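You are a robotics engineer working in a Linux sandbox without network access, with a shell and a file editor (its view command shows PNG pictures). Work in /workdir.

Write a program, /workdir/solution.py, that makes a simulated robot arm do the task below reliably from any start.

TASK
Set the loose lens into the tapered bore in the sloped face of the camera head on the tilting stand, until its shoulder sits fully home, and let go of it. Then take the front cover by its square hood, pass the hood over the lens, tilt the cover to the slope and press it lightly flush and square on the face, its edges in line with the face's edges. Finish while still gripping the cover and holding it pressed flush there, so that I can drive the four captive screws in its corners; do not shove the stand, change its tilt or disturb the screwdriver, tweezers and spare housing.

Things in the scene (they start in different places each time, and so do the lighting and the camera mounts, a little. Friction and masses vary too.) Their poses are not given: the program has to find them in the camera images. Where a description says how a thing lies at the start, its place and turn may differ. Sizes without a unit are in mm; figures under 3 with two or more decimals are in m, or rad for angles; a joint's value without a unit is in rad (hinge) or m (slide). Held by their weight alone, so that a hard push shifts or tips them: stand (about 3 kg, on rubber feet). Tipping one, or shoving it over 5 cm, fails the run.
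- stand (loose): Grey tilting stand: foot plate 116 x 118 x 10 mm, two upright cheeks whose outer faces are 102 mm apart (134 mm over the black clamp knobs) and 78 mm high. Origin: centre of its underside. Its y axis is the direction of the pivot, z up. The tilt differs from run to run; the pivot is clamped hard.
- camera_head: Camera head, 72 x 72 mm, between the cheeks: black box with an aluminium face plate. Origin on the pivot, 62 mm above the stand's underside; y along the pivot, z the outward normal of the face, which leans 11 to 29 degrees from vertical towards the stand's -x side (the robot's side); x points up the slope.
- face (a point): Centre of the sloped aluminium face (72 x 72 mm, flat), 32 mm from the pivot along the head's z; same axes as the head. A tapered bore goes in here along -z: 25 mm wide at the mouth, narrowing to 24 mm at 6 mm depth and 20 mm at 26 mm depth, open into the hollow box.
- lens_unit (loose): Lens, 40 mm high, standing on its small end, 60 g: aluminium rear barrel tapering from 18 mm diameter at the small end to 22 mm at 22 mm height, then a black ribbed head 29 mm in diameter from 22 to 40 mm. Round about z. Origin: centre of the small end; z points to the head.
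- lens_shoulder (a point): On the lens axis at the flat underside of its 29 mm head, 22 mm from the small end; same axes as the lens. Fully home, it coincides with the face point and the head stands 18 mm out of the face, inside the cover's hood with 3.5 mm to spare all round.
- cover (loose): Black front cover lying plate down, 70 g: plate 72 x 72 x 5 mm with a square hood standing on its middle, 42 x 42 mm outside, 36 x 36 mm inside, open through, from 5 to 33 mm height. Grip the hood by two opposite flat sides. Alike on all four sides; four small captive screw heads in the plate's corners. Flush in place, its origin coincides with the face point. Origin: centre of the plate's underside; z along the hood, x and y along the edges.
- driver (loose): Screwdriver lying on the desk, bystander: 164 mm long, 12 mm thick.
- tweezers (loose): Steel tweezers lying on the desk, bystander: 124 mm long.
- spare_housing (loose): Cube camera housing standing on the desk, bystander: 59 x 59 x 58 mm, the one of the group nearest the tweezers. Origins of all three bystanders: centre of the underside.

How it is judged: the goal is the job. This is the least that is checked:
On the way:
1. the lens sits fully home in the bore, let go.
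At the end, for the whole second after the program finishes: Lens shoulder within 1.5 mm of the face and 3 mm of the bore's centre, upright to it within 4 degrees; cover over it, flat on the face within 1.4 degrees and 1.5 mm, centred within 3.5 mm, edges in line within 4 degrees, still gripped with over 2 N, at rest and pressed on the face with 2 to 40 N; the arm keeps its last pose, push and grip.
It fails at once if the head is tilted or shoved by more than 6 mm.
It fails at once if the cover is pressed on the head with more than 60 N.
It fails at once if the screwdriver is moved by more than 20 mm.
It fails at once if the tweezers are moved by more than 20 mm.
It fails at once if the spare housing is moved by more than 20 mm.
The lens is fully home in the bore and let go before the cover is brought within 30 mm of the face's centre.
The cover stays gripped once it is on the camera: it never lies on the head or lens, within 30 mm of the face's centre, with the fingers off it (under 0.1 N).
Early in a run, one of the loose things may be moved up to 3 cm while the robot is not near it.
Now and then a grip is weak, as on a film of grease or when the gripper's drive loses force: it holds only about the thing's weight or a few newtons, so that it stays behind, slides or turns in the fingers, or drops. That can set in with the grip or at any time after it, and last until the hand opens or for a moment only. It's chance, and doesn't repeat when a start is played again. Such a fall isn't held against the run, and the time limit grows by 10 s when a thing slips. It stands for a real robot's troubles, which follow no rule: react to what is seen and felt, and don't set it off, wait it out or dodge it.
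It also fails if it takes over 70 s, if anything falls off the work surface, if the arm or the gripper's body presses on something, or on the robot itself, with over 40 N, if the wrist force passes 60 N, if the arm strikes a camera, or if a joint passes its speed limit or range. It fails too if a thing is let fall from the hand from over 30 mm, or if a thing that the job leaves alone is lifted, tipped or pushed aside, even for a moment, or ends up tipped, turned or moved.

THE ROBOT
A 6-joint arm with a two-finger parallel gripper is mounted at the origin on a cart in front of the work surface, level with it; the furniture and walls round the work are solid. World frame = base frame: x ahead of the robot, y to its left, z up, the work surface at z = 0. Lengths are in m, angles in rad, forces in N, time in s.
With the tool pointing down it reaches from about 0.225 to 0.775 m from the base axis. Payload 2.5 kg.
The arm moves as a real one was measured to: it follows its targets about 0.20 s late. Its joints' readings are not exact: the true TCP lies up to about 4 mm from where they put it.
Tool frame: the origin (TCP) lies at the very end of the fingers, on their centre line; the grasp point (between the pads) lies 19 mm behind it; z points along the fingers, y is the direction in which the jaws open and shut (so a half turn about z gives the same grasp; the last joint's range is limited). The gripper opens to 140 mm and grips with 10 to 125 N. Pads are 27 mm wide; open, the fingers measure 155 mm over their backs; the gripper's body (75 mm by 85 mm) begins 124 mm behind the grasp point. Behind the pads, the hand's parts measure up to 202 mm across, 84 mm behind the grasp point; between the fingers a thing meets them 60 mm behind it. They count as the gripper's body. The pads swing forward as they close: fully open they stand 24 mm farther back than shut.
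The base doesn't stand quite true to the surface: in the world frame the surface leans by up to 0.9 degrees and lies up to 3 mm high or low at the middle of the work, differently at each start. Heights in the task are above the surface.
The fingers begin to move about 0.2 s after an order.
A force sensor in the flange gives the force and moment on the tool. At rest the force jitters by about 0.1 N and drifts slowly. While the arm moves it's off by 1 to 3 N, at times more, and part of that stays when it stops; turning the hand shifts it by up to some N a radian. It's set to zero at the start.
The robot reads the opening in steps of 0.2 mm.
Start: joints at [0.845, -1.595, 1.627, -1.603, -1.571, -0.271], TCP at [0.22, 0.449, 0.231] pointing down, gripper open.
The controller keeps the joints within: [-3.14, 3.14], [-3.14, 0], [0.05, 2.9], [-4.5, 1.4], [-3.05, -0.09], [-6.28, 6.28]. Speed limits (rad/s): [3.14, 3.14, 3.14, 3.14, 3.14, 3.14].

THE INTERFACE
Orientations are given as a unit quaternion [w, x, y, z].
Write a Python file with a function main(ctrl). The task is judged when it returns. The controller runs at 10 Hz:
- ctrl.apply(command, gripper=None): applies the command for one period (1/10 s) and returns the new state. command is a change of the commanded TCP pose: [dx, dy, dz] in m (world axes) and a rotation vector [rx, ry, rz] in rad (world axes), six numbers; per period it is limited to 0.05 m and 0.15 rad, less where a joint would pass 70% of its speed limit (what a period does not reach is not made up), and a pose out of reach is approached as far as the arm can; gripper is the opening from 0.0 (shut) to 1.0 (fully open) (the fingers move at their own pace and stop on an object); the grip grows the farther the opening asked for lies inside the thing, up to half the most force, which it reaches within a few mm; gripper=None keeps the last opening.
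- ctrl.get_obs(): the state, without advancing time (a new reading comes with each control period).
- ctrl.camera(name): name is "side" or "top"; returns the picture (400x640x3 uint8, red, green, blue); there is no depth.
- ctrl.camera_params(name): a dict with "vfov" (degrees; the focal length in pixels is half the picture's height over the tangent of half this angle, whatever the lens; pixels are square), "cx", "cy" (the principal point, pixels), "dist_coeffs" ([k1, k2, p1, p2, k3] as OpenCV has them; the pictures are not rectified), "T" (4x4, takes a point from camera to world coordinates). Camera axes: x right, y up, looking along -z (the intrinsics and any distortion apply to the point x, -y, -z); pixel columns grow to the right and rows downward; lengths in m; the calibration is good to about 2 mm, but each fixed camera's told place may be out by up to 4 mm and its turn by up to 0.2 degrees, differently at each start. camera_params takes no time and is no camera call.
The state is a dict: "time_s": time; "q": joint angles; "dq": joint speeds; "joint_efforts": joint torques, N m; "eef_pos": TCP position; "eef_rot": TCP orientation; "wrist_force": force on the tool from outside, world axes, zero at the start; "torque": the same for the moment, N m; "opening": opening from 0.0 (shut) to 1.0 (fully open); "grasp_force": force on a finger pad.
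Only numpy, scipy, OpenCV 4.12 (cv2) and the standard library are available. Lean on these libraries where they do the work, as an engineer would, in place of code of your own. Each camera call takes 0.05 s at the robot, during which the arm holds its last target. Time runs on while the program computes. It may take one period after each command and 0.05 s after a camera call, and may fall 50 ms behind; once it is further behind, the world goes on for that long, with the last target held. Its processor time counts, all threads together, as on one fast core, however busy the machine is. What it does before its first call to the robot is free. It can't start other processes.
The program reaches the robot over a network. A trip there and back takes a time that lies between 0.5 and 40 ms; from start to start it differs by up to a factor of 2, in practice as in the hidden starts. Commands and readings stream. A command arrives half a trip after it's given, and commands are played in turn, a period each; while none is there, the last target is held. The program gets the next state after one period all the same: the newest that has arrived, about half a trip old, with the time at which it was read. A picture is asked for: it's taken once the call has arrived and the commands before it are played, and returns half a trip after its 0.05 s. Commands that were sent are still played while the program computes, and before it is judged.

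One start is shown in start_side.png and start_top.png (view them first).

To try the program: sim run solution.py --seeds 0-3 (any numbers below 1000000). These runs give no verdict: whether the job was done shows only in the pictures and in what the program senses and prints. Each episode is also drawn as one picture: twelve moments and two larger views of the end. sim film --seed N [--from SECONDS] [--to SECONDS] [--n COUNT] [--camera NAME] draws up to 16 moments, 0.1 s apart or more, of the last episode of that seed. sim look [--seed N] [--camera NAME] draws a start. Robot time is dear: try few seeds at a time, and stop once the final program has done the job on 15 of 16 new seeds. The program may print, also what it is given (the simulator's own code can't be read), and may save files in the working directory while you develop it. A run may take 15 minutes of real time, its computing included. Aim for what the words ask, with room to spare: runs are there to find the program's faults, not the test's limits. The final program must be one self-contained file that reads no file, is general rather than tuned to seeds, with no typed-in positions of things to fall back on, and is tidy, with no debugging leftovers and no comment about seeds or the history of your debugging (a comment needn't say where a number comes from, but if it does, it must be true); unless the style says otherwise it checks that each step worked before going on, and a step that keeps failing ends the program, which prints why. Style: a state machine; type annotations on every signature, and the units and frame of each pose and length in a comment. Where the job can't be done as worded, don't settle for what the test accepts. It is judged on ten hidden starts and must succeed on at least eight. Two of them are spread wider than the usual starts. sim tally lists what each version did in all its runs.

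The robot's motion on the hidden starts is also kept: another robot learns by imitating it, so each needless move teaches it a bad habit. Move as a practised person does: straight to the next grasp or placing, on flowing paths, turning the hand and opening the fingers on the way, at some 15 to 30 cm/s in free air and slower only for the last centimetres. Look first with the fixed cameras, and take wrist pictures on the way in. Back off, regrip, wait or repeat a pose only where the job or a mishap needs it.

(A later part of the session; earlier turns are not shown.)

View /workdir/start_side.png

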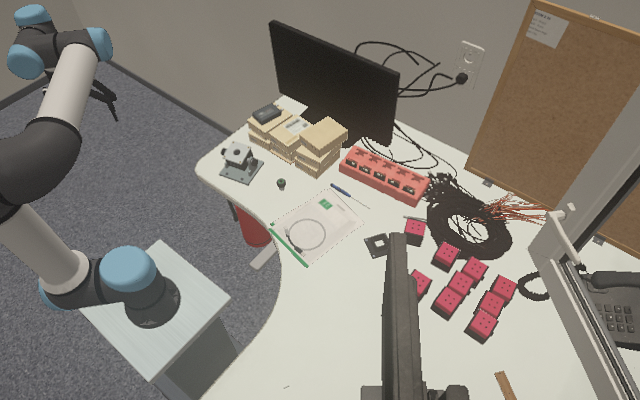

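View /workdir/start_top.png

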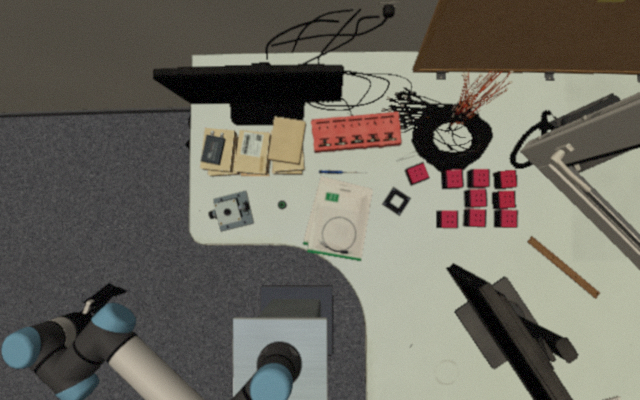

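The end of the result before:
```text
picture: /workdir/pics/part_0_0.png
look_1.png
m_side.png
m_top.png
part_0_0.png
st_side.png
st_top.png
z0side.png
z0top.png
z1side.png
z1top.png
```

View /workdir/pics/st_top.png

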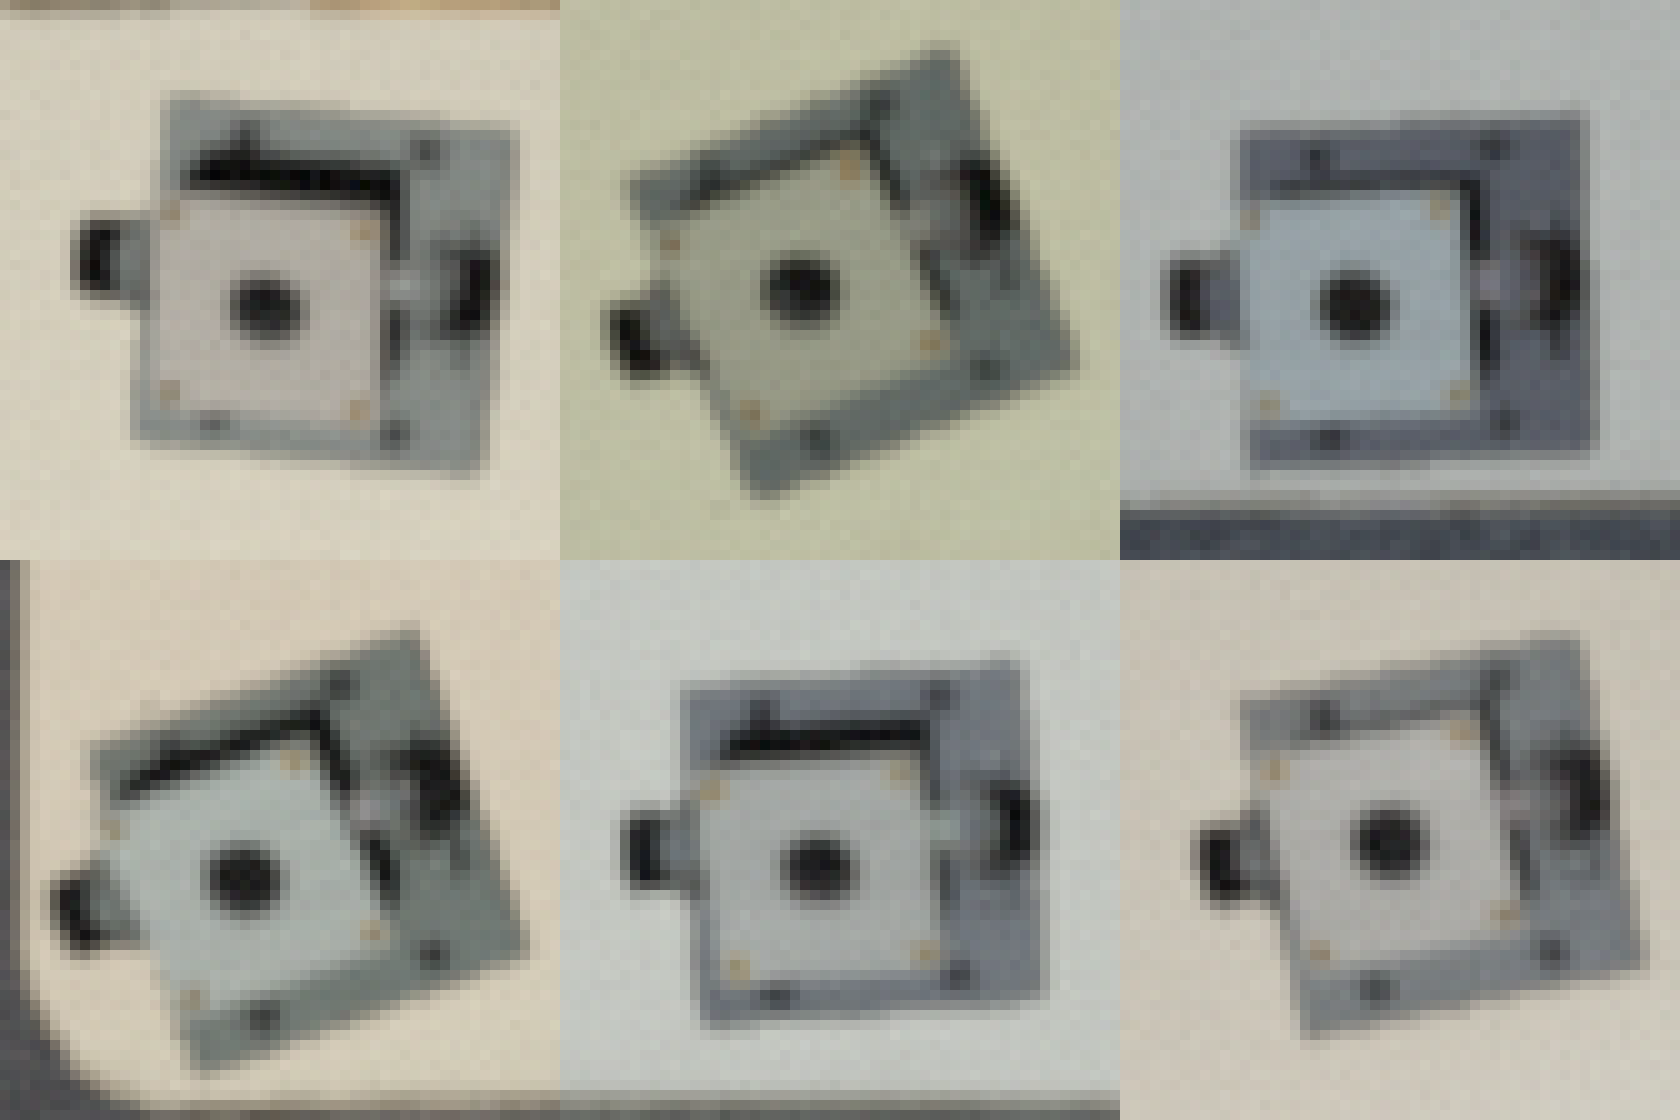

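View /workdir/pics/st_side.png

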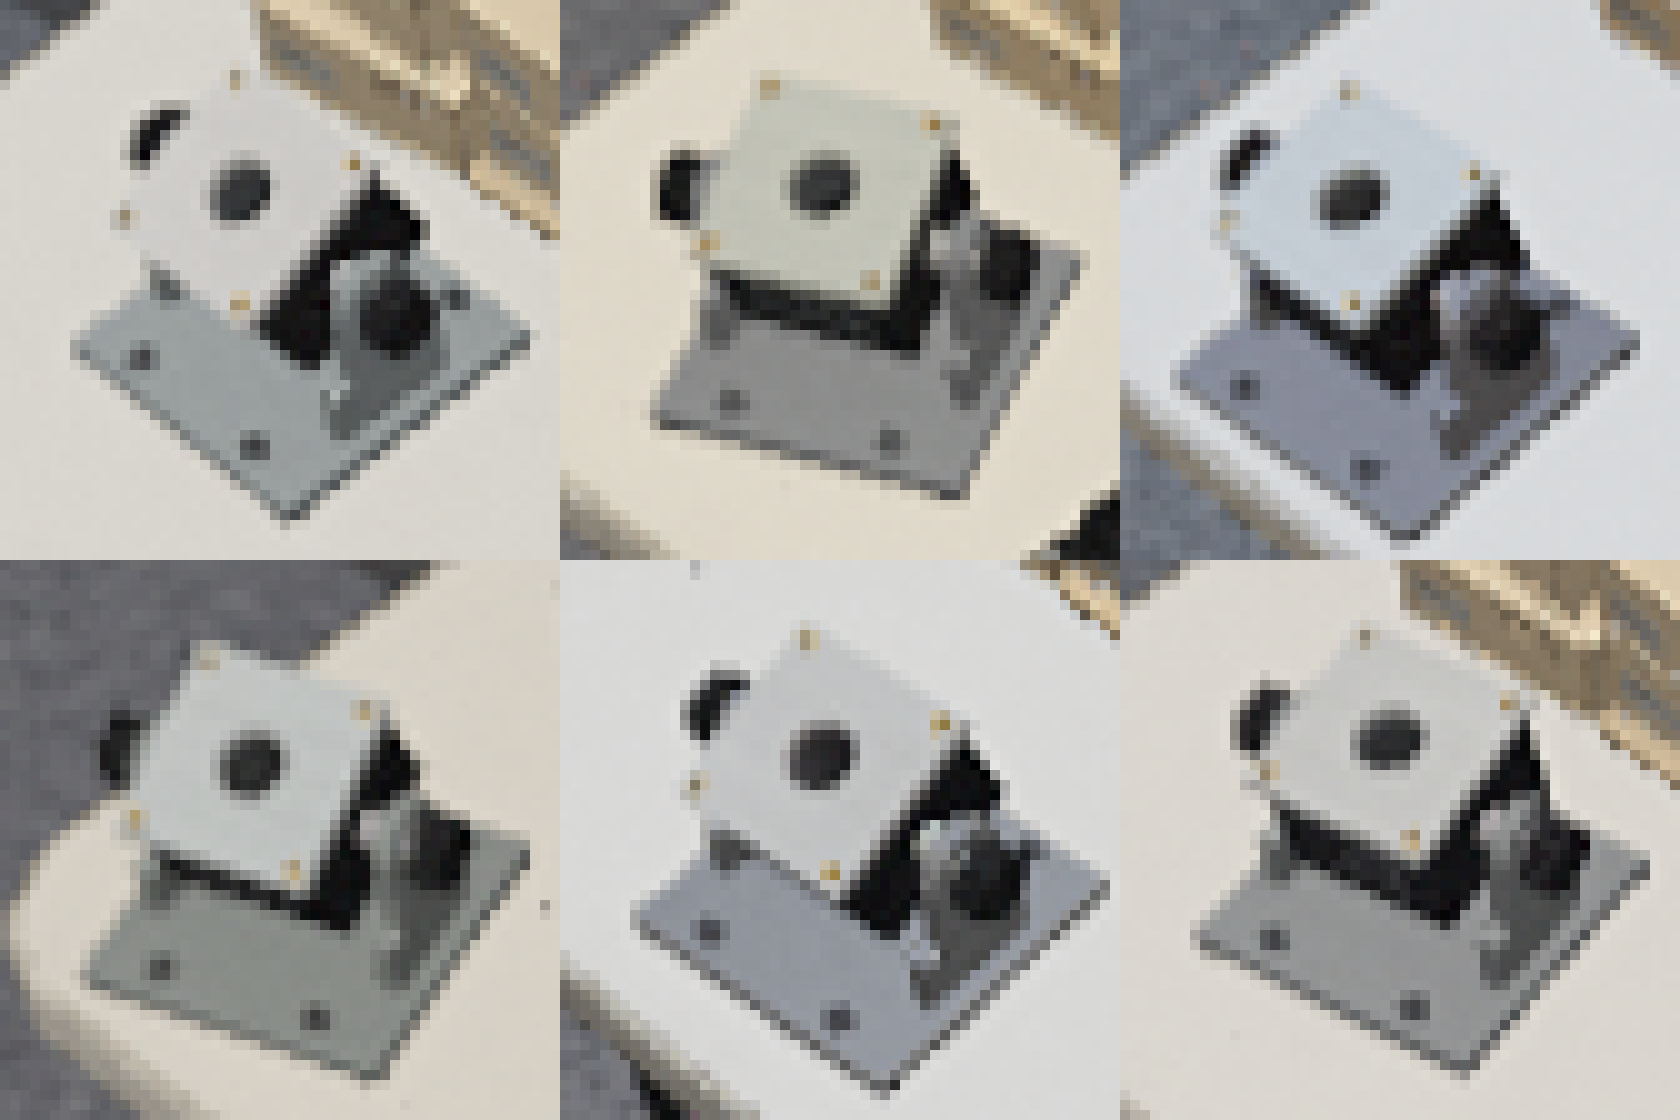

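```bash
cd /workdir; cat > grab.py <<'E'
import numpy as np, pickle, time, os
def main(ctrl):
    d={'obs':ctrl.get_obs()}
    for c in('top','side'):
        d[c+'_p']=ctrl.camera_params(c)
        d[c]=[ctrl.camera(c) for _ in range(1)]
    pickle.dump(d,open('data/g_%d.pkl'%(d['top_p']['T'][0,3]*1e8),'wb'))
E
sim run grab.py --seeds 2-11 | grep seed; python3 -c "
import glob,pickle,cv2,numpy as np,os
L=[cv2.imread(f'looks/top_{s}.png')[...,::-1].astype(float) for s in range(24)]
for f in glob.glob('data/g_*'):
  d=pickle.load(open(f,'rb')); e=[abs(l-d['top'][0]).mean() for l in L]; s=np.argmin(e); print(s,min(e),d['top_p']['T'][:3,3],d['side_p']['T'][:3,3]); os.rename(f,f'data/s{s}.pkl')
"
```

View /workdir/pics/part_0_0.png

```text
seed 2: ran (1.43 s)
seed 3: ran (1.42 s)
seed 4: ran (1.43 s)
seed 5: ran (1.42 s)
seed 6: ran (1.43 s)
seed 7: ran (1.44 s)
seed 8: ran (1.42 s)
seed 9: ran (1.42 s)
seed 10: ran (1.43 s)
seed 11: ran (1.42 s)
6 2.646541666666667 [ 0.46258333 -0.17910424  1.41959245] [-0.08879322 -0.69902899  1.15117775]
8 2.7022330729166666 [ 0.44629658 -0.14753733  1.40999734] [-0.07035898 -0.67676957  1.13799497]
2 2.6821770833333334 [ 0.4451877  -0.17772613  1.41820527] [-0.08546163 -0.70121152  1.1296348 ]
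7 2.732966145833333 [ 0.45588203 -0.16201662  1.38858356] [-0.11042957 -0.72221686  1.10225941]
11 2.71417578125 [ 0.43389285 -0.15195975  1.38631155] [-0.10650244 -0.68531954  1.11877108]
4 2.7186432291666667 [ 0.47814672 -0.15322346  1.39329805] [-0.08680657 -0.6781203   1.15352233]
10 2.536809895833333 [ 0.46696179 -0.16797806  1.42462466] [-0.07832609 -0.67617801  1.12307459]
3 2.675350260416667 [ 0.44337871 -0.16961315  1.41095952] [-0.12163634 -0.69763014  1.11953939]
9 2.697828125 [ 0.44850705 -0.15542317  1.41772047] [-0.07500001 -0.70218901  1.13652376]
5 2.717717447916667 [ 0.43904614 -0.17528301  1.41978552] [-0.07362368 -0.70676959  1.11879698]
```

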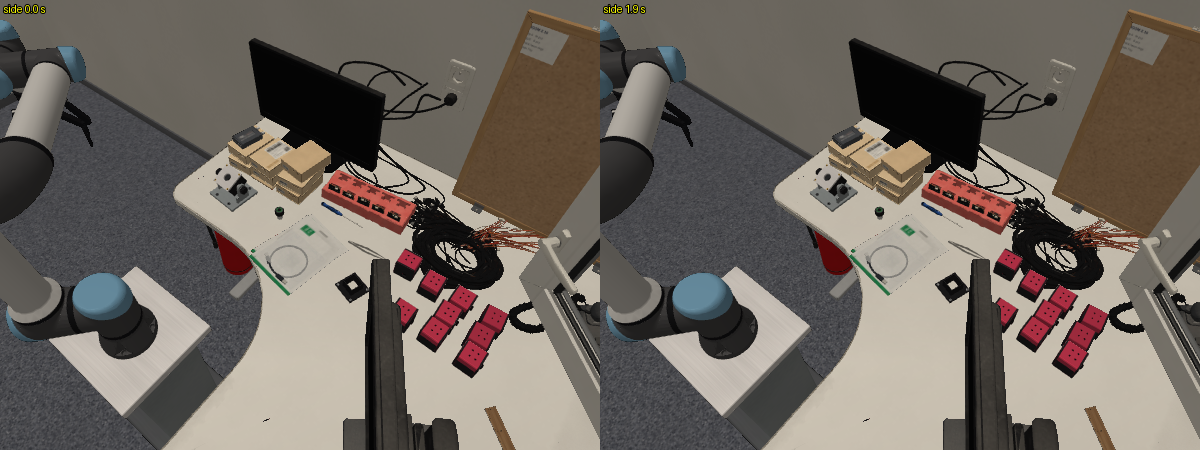

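```bash
cd /workdir; cat > vis0.py <<'E'
import numpy as np, cv2, pickle, time
from scipy.spatial.transform import Rotation as Rot
cv2.setNumThreads(1)
class Cam:
    def __init__(s,p):
        s.f=200/np.tan(np.radians(p['vfov'])/2); s.c=np.array([p['cx'],p['cy']]); s.k=p['dist_coeffs']
        s.R=p['T'][:3,:3]*[1,-1,-1]; s.pos=p['T'][:3,3]
        s.K=np.array([[s.f,0,s.c[0]],[0,s.f,s.c[1]],[0,0,1]])
    def project(s,P):
        q=(P-s.pos)@s.R; n=q[...,:2]/q[...,2:]
        return n*(1+s.k[0]*(n*n).sum(-1,keepdims=True))*s.f+s.c
    def ray(s,uv):
        n=cv2.undistortPoints(np.array(uv,float).reshape(1,1,2),s.K,s.k).ravel(); d=s.R@[*n,1]; return d/np.linalg.norm(d)
    def at(s,uv,z):
        d=s.ray(uv); return s.pos+d*(z-s.pos[2])/d[2]
def load(s):
    d=pickle.load(open(f'data/s{s}.pkl','rb'))
    return {c:(Cam(d[c+'_p']),d[c][0]) for c in('top','side')}
A=np.linspace(0,2*np.pi,20,endpoint=False); CIRC=np.c_[np.cos(A),np.sin(A)]*1.008
SQ=np.array([[1,1],[-1,1],[-1,-1],[1,-1.]])
def zp(o,z): return np.c_[o,np.full(len(o),z)]
def yp(o,y): return np.c_[o[:,0],np.full(len(o),y),o[:,1]]
def box(n,hx,hy,z0,z1,eye):
    o=SQ*[hx,hy]; r=[]
    for i in range(4):
        e=o[[i,(i+1)%4]]; m=e.mean(0)
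        if (eye[:2]-m)@m>0: r.append((n+'s%d'%(i%2),np.r_[zp(e,z0),zp(e,z1)]))
    return r+[(n+'t',zp(o,z1))]
G=dict(fx=58,fy=59,f0=2,f1=10,bx=46,by=30,br=4.5,bh=12,ci=43,cw=16,cb=26,ch=30,kr=13,k0=53,k1=67,h0=-20,h1=26,hw=35.5,ix=30,ir=3,bore=12.5,ar=9,fw=36)
def stand(cam,x,y,yaw,tilt,g,lean=(0,0)):
    R=Rot.from_rotvec([lean[0],lean[1],0]).as_matrix()@Rot.from_rotvec([0,0,yaw]).as_matrix(); p=np.array([x,y,0])
    H=Rot.from_rotvec([0,-tilt,0]).as_matrix(); pv=np.array([0,0,62.])
    eye=(cam.pos-p)@R*1000; he=(eye-pv)@H
    r=box('foot',g['fx'],g['fy'],g['f0'],g['f1'],eye)
    for c in SQ*[g['bx'],g['by']]: r.append(('bolt',np.r_[zp(c+CIRC*g['br'],g['f1']),zp(c+CIRC*g['br'],g['bh'])]))
    s=np.sign(eye[1]); P=np.array([0,62])
    knob=CIRC*g['kr']+P; low=np.array([[-g['cb'],10],[g['cb'],10],[g['cb'],g['ch']],[-g['cb'],g['ch']]])
    up=np.r_[CIRC*[g['cw'],16]+P,[[-g['cw'],g['ch']],[g['cw'],g['ch']]]]
    def pr(n,o,a,b): return [(n,np.r_[yp(o,a*s),yp(o,b*s)]),(n+'c',yp(o,b*s))]
    def cheek(a,b):
        q=pr('cheek',low,a,b)+[('foott',np.r_[yp(low[2:],a*s),yp(low[2:],b*s)])]
        u=pr('cheek',up,a,b); t=up[2:9]
        return q+[u[0],('cheekt',np.r_[yp(t,a*s),yp(t,b*s)]),u[1]]
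    r+=pr('knob',knob,-g['k1'],-g['k0'])+cheek(-51,-g['ci'])+pr('axle',CIRC*g['ar']+P,-g['ci'],-36)[:1]
    h=box('head',g['hw'],g['hw'],g['h0'],g['h1'],he)[:-1]+box('face',g['fw'],g['fw'],g['h1'],32,he)+[('bore',zp(CIRC*g['bore'],32))]+[('brass',zp(c+CIRC*g['ir'],32)) for c in SQ*g['ix']]
    r+=[(n,q@H.T+pv) for n,q in h]
    r+=pr('axle',CIRC*g['ar']+P,36,g['ci'])[:1]+cheek(g['ci'],51)+pr('knob',knob,g['k0'],g['k1'])
    return [(n,q@R.T/1000+p) for n,q in r]
SS=8
NAMES={}
def labels(cam,parts,o,n):
    L=np.zeros((n*SS,n*SS),np.uint8)
    uv=cam.project(np.concatenate([q for _,q in parts])); uv=np.round((((uv-o)+.5)*SS-.5)*16).astype(np.int32); i=0
    for nm,q in parts:
        cv2.fillConvexPoly(L,cv2.convexHull(uv[i:i+len(q)]),NAMES.setdefault(nm,len(NAMES)+1),cv2.LINE_8,4); i+=len(q)
    return L
def blur(a,psf):
    b=cv2.GaussianBlur(a,(5,5),psf[0]); return b+psf[1]*(b-cv2.GaussianBlur(b,(7,7),1.0))
class View:
    def __init__(s,cam,img,parts,psf,n=64):
        s.cam=cam;s.n=n;s.psf=psf
        uv=cam.project(np.concatenate([q for _,q in parts])); s.o=np.round((uv.min(0)+uv.max(0))/2-n/2).astype(int)
        s.raw=img[s.o[1]:s.o[1]+n,s.o[0]:s.o[0]+n]; 
        sil=(cv2.resize((labels(cam,parts,s.o,n)>0).astype(np.float32),(n,n),interpolation=cv2.INTER_AREA)>0).astype(np.uint8)
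        s.mask=cv2.dilate(sil,cv2.getStructuringElement(cv2.MORPH_ELLIPSE,(5,5)))
        s.rbg=cv2.inpaint(np.ascontiguousarray(s.raw),s.mask,2,cv2.INPAINT_NS); s.m=s.mask>0
        i=np.arange(n*SS)//SS; s.idx=(i[:,None]*n+i)*32
    def res(s,parts,solve=False):
        n=s.n; L=labels(s.cam,parts,s.o,n); gm=s.psf[2]
        if solve:
            s.bg=(s.rbg/np.float32(255))**gm; I=(s.raw/np.float32(255))**gm
            C=np.bincount((s.idx+L).ravel(),minlength=n*n*32).reshape(n,n,32).astype(np.float32)/SS**2
            C=blur(C,s.psf); A=C[s.m][:,1:].astype(float); b=(I-C[...,:1]*s.bg)[s.m]
            w=(I[s.m].mean(1,keepdims=True)+.01)**(1/gm-1); A=A*w;b=b*w
            col=np.linalg.solve(A.T@A+.02*np.eye(31),A.T@b+.02*I[s.m].mean(0))
            s.lut=np.zeros((32,4),np.float32); s.lut[1:,:3]=col; s.lut[0,3]=1
        M=blur(cv2.resize(s.lut.take(L,axis=0),(n,n),interpolation=cv2.INTER_AREA),s.psf)
        s.M=np.maximum(M[...,:3]+M[...,3:]*s.bg,1e-3)**(1/gm)*255
        return (s.M-s.raw)[s.m].ravel()
def ortho(cam,img,z,res=.003):
    X,Y=np.meshgrid(np.arange(.15,.8,res),np.arange(-.6,.45,res),indexing='ij')
    uv=cam.project(np.dstack([X,Y,X*0+z])).astype(np.float32)
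    return cv2.remap(img,uv,None,cv2.INTER_LINEAR),X,Y
def findbore(D):
    sc=[]
    for cam,img in D.values():
        o,X,Y=ortho(cam,cv2.cvtColor(img,cv2.COLOR_RGB2GRAY),.092)
        a=np.arange(-8,9)*3.; t=np.clip((np.hypot(a[:,None],a)-12.5)/5+.5,0,1).astype(np.float32)
        sc.append(cv2.dilate(np.pad(cv2.matchTemplate(o.astype(np.float32),t,cv2.TM_CCOEFF_NORMED),8),np.ones((7,7)) if sc else np.ones((1,1))))
    s=np.minimum(*sc); i=np.unravel_index(s.argmax(),s.shape); m=s.max(); s[i[0]-8:i[0]+8,i[1]-8:i[1]+8]=0
    return X[i],Y[i],m,s.max()
PSF={'top':[.7,0,1.],'side':[.4,.3,1.]}
def parts(D,c,p,g): 
    k=0 if c=='top' else 2
    return stand(D[c][0],p[k],p[k+1],p[4],p[5],g)
ST=np.array([.0007]*4+[.012,.02])
def fit(D,p,g,psf,it=6,cams=('top','side')):
    p=p.copy()
    for _ in range(it):
        V={c:View(*D[c],parts(D,c,p,g),psf[c]) for c in cams}
        f=lambda p,sv=False:np.concatenate([V[c].res(parts(D,c,p,g),sv) for c in V])
        r=f(p,True); J=np.array([(f(p+d)-f(p-d))/2 for d in np.diag(ST)]).T
        w=1/(1+(r/(3*1.5*np.median(abs(r))))**2)
        p-=ST*np.linalg.solve(J.T@(J*w[:,None])+1e-3*np.eye(6),J.T@(w*r))*1.3
    r=f(p,True)
    return p,V,r
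def show(VV,fn):
    rows=[np.hstack([np.hstack([v.raw,np.clip(v.M,0,255),np.clip(128+3*(v.M-v.raw)*v.m[...,None],0,255)]) for v in V.values()]) for V in VV]
    cv2.imwrite(fn,cv2.resize(np.vstack(rows).astype(np.uint8)[...,::-1],None,fx=5,fy=5,interpolation=cv2.INTER_NEAREST))
if __name__=='__main__':
    P=[];VV=[]
    for s in range(12):
        D=load(s); x,y,m,m2=findbore(D); t=time.time(); best=[]
        for yaw in np.radians(np.arange(-40,50,10)):
            a,b=x+.011*np.cos(yaw),y+.011*np.sin(yaw); p=np.array([a,b,a,b,yaw,.35]); q=parts(D,'top',p,G)
            best.append((View(*D['top'],q,PSF['top']).res(q,True).std(),p))
        p,V,r=fit(D,min(best,key=lambda b:b[0])[1],G,PSF,14); P.append(p);VV.append(V)
        print(s,round(m,2),round(m2,2),(p[:4]*1000).round(1),np.degrees(p[4:]).round(2),r.std(),time.time()-t)
    pickle.dump(P,open('data/P.pkl','wb')); show(VV[:5],'pics/fit.png')
E
export OMP_NUM_THREADS=1 OPENBLAS_NUM_THREADS=1; python3 vis0.py
cat > cal0.py <<'E'
from vis0 import *
from multiprocessing import Pool
import os
P=pickle.load(open('data/P.pkl','rb')); g=dict(G); psf=PSF
keys=[k for k in g if k not in('f1',)]
def work(a):
    s,p,g,psf=a; D=load(s); p,V,r=fit(D,p,g,psf,2)
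    def f(p,g,ps=psf):
        for c in V: V[c].psf=ps[c]
        return np.concatenate([V[c].res(parts(D,c,p,g),True) for c in V])
    J=[(f(p+d,g)-f(p-d,g))/2 for d in np.diag(ST)]
    J+=[(f(p,{**g,k:g[k]+.7})-f(p,{**g,k:g[k]-.7}))/2 for k in keys]
    for c in psf:
        for d in np.eye(3)*.05: J.append((f(p,g,{**psf,c:list(map(float,psf[c]+d))})-f(p,g,{**psf,c:list(map(float,psf[c]-d))}))/2)
    r=f(p,g); J=np.array(J,float).T; w=1/(1+(r/15)**2); H=J.T@(J*w[:,None]); b=J.T@(w*r)
    K=H[6:,:6]@np.linalg.inv(H[:6,:6])
    return p,H[6:,6:]-K@H[:6,6:],b[6:]-K@b[:6],r.std(),V
with Pool(4) as pool:
  for it in range(16):
    o=pool.map(work,[(s,P[s],g,psf) for s in range(12)]); P=[a[0] for a in o]
    H=sum(a[1] for a in o); d=-np.clip(np.linalg.solve(H+50*np.eye(len(H)),sum(a[2] for a in o)),-4,4)
    for k,x in zip(keys,d): g[k]+=.7*x
    for i,c in enumerate(psf): psf[c]=list(map(float,psf[c]+.05*d[len(keys)+3*i:][:3]))
    print(np.mean([a[3] for a in o]))
print({k:round(float(v),1) for k,v in g.items()},psf); pickle.dump((P,g,psf),open('data/cal.pkl','wb')); show([a[4] for a in o[:5]],'pics/fit.png')
for s in range(12):
    D=load(s); print(s,(P[s][:4]*1000).round(1),np.degrees(P[s][4:]).round(2),[np.degrees(fit(D,P[s],g,psf,5,(c,))[0]-P[s])[4:].round(2) for c in psf])
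E
time python3 cal0.py
```

View /workdir/pics/fit.png

```text
0 0.93 0.68 [545.4 127.  541.3 130.6] [-5.44 24.33] 15.431149 2.1850805282592773
1 0.96 0.66 [511.4 151.3 515.2 144.7] [21.08 15.6 ] 15.121277 1.9180116653442383
2 0.93 0.64 [531.5 170.5 533.1 179.2] [-3.15 21.79] 14.825454 1.711597204208374
3 0.96 0.73 [532.9 112.4 534.  112.9] [11.09 14.59] 17.787148 1.829627513885498
4 0.94 0.75 [519.2 142.9 520.6 138.2] [-3.65 20.35] 11.609299 1.5211665630340576
5 0.96 0.75 [474.3 163.1 474.6 167.8] [ 2.01 12.74] 15.299158 1.6380009651184082
6 0.93 0.65 [505.9 182.9 515.3 191. ] [ 4.88 27.11] 12.910158 1.7507431507110596
7 0.95 0.76 [538.2 126.7 541.3 134.5] [ 0.57 16.5 ] 14.685384 1.712961196899414
8 0.94 0.65 [489.9 219.2 492.  219.5] [16.72 25.4 ] 12.125136 1.7755610942840576
9 0.93 0.66 [507.6 210.8 497.8 211.9] [16.31 22.46] 13.213841 1.7437586784362793
10 0.94 0.66 [510.1 171.5 510.  178.4] [-1.59 18.66] 10.069304 1.722670078277588
11 0.93 0.64 [521.4 229.3 527.7 233.4] [-4.82 14.58] 14.141342 1.7467987537384033
13.930672
10.741589
9.092777
8.528874
8.427075
8.418346
8.411332
8.410533
8.405747
8.411038
8.403236
8.393399
8.3979225
8.397677
8.394198
8.397327
{'fx': 57.6, 'fy': 58.6, 'f0': 3.2, 'f1': 10.0, 'bx': 47.0, 'by': 30.1, 'br': 4.6, 'bh': 14.0, 'ci': 43.2, 'cw': 15.4, 'cb': 24.5, 'ch': 33.5, 'kr': 12.9, 'k0': 56.0, 'k1': 65.9, 'h0': -22.0, 'h1': 26.3, 'hw': 32.7, 'ix': 30.2, 'ir': 3.2, 'bore': 11.8, 'ar': 7.3, 'fw': 36.1} {'top': [0.847887342172403, 0.3102558691007389, 1.5009442359810001], 'side': [0.479406028743497, 0.2724115227098057, 1.837481345640909]}
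0 [545.7 127.3 540.6 129.8] [-5.25 24.14] [array([-0.03, -0.28]), array([0.02, 0.23])]
1 [511.5 151.9 514.7 143.4] [21.18 15.18] [array([ 0.05, -0.27]), array([-0.03,  0.26])]
2 [531.7 170.8 532.5 178.4] [-3.06 21.15] [array([ 0.04, -0.47]), array([-0.12,  0.46])]
3 [532.9 112.7 533.1 111.8] [11.1  14.04] [array([0.17, 0.3 ]), array([-0.11, -0.19])]
4 [519.4 143.1 520.  137.5] [-3.5  20.17] [array([-0.1 , -0.32]), array([0.05, 0.22])]
5 [474.3 163.5 473.7 166.9] [ 2.13 12.12] [array([0.03, 0.17]), array([-0.02, -0.06])]
6 [506.2 183.2 515.2 190.2] [ 5.   26.87] [array([ 0.21, -0.35]), array([-0.32,  0.43])]
7 [538.4 126.9 540.6 133.8] [ 0.72 16.4 ] [array([0.2 , 0.43]), array([-0.17, -0.1 ])]
8 [490.2 219.2 491.6 218.6] [16.77 25.13] [array([ 0.03, -0.43]), array([-0.01,  0.27])]
9 [508.  211.1 497.2 210.8] [16.4  22.27] [array([-0.08, -0.76]), array([0.05, 0.51])]
10 [510.3 171.7 509.7 177.7] [-1.53 18.65] [array([ 0.01, -0.29]), array([-0.05,  0.45])]
11 [521.5 228.8 527.1 232.7] [-4.82 13.92] [array([-0.04, -0.78]), array([0.1 , 0.49])]

real	1m9.595s
user	4m4.318s
sys	0m3.151s
```

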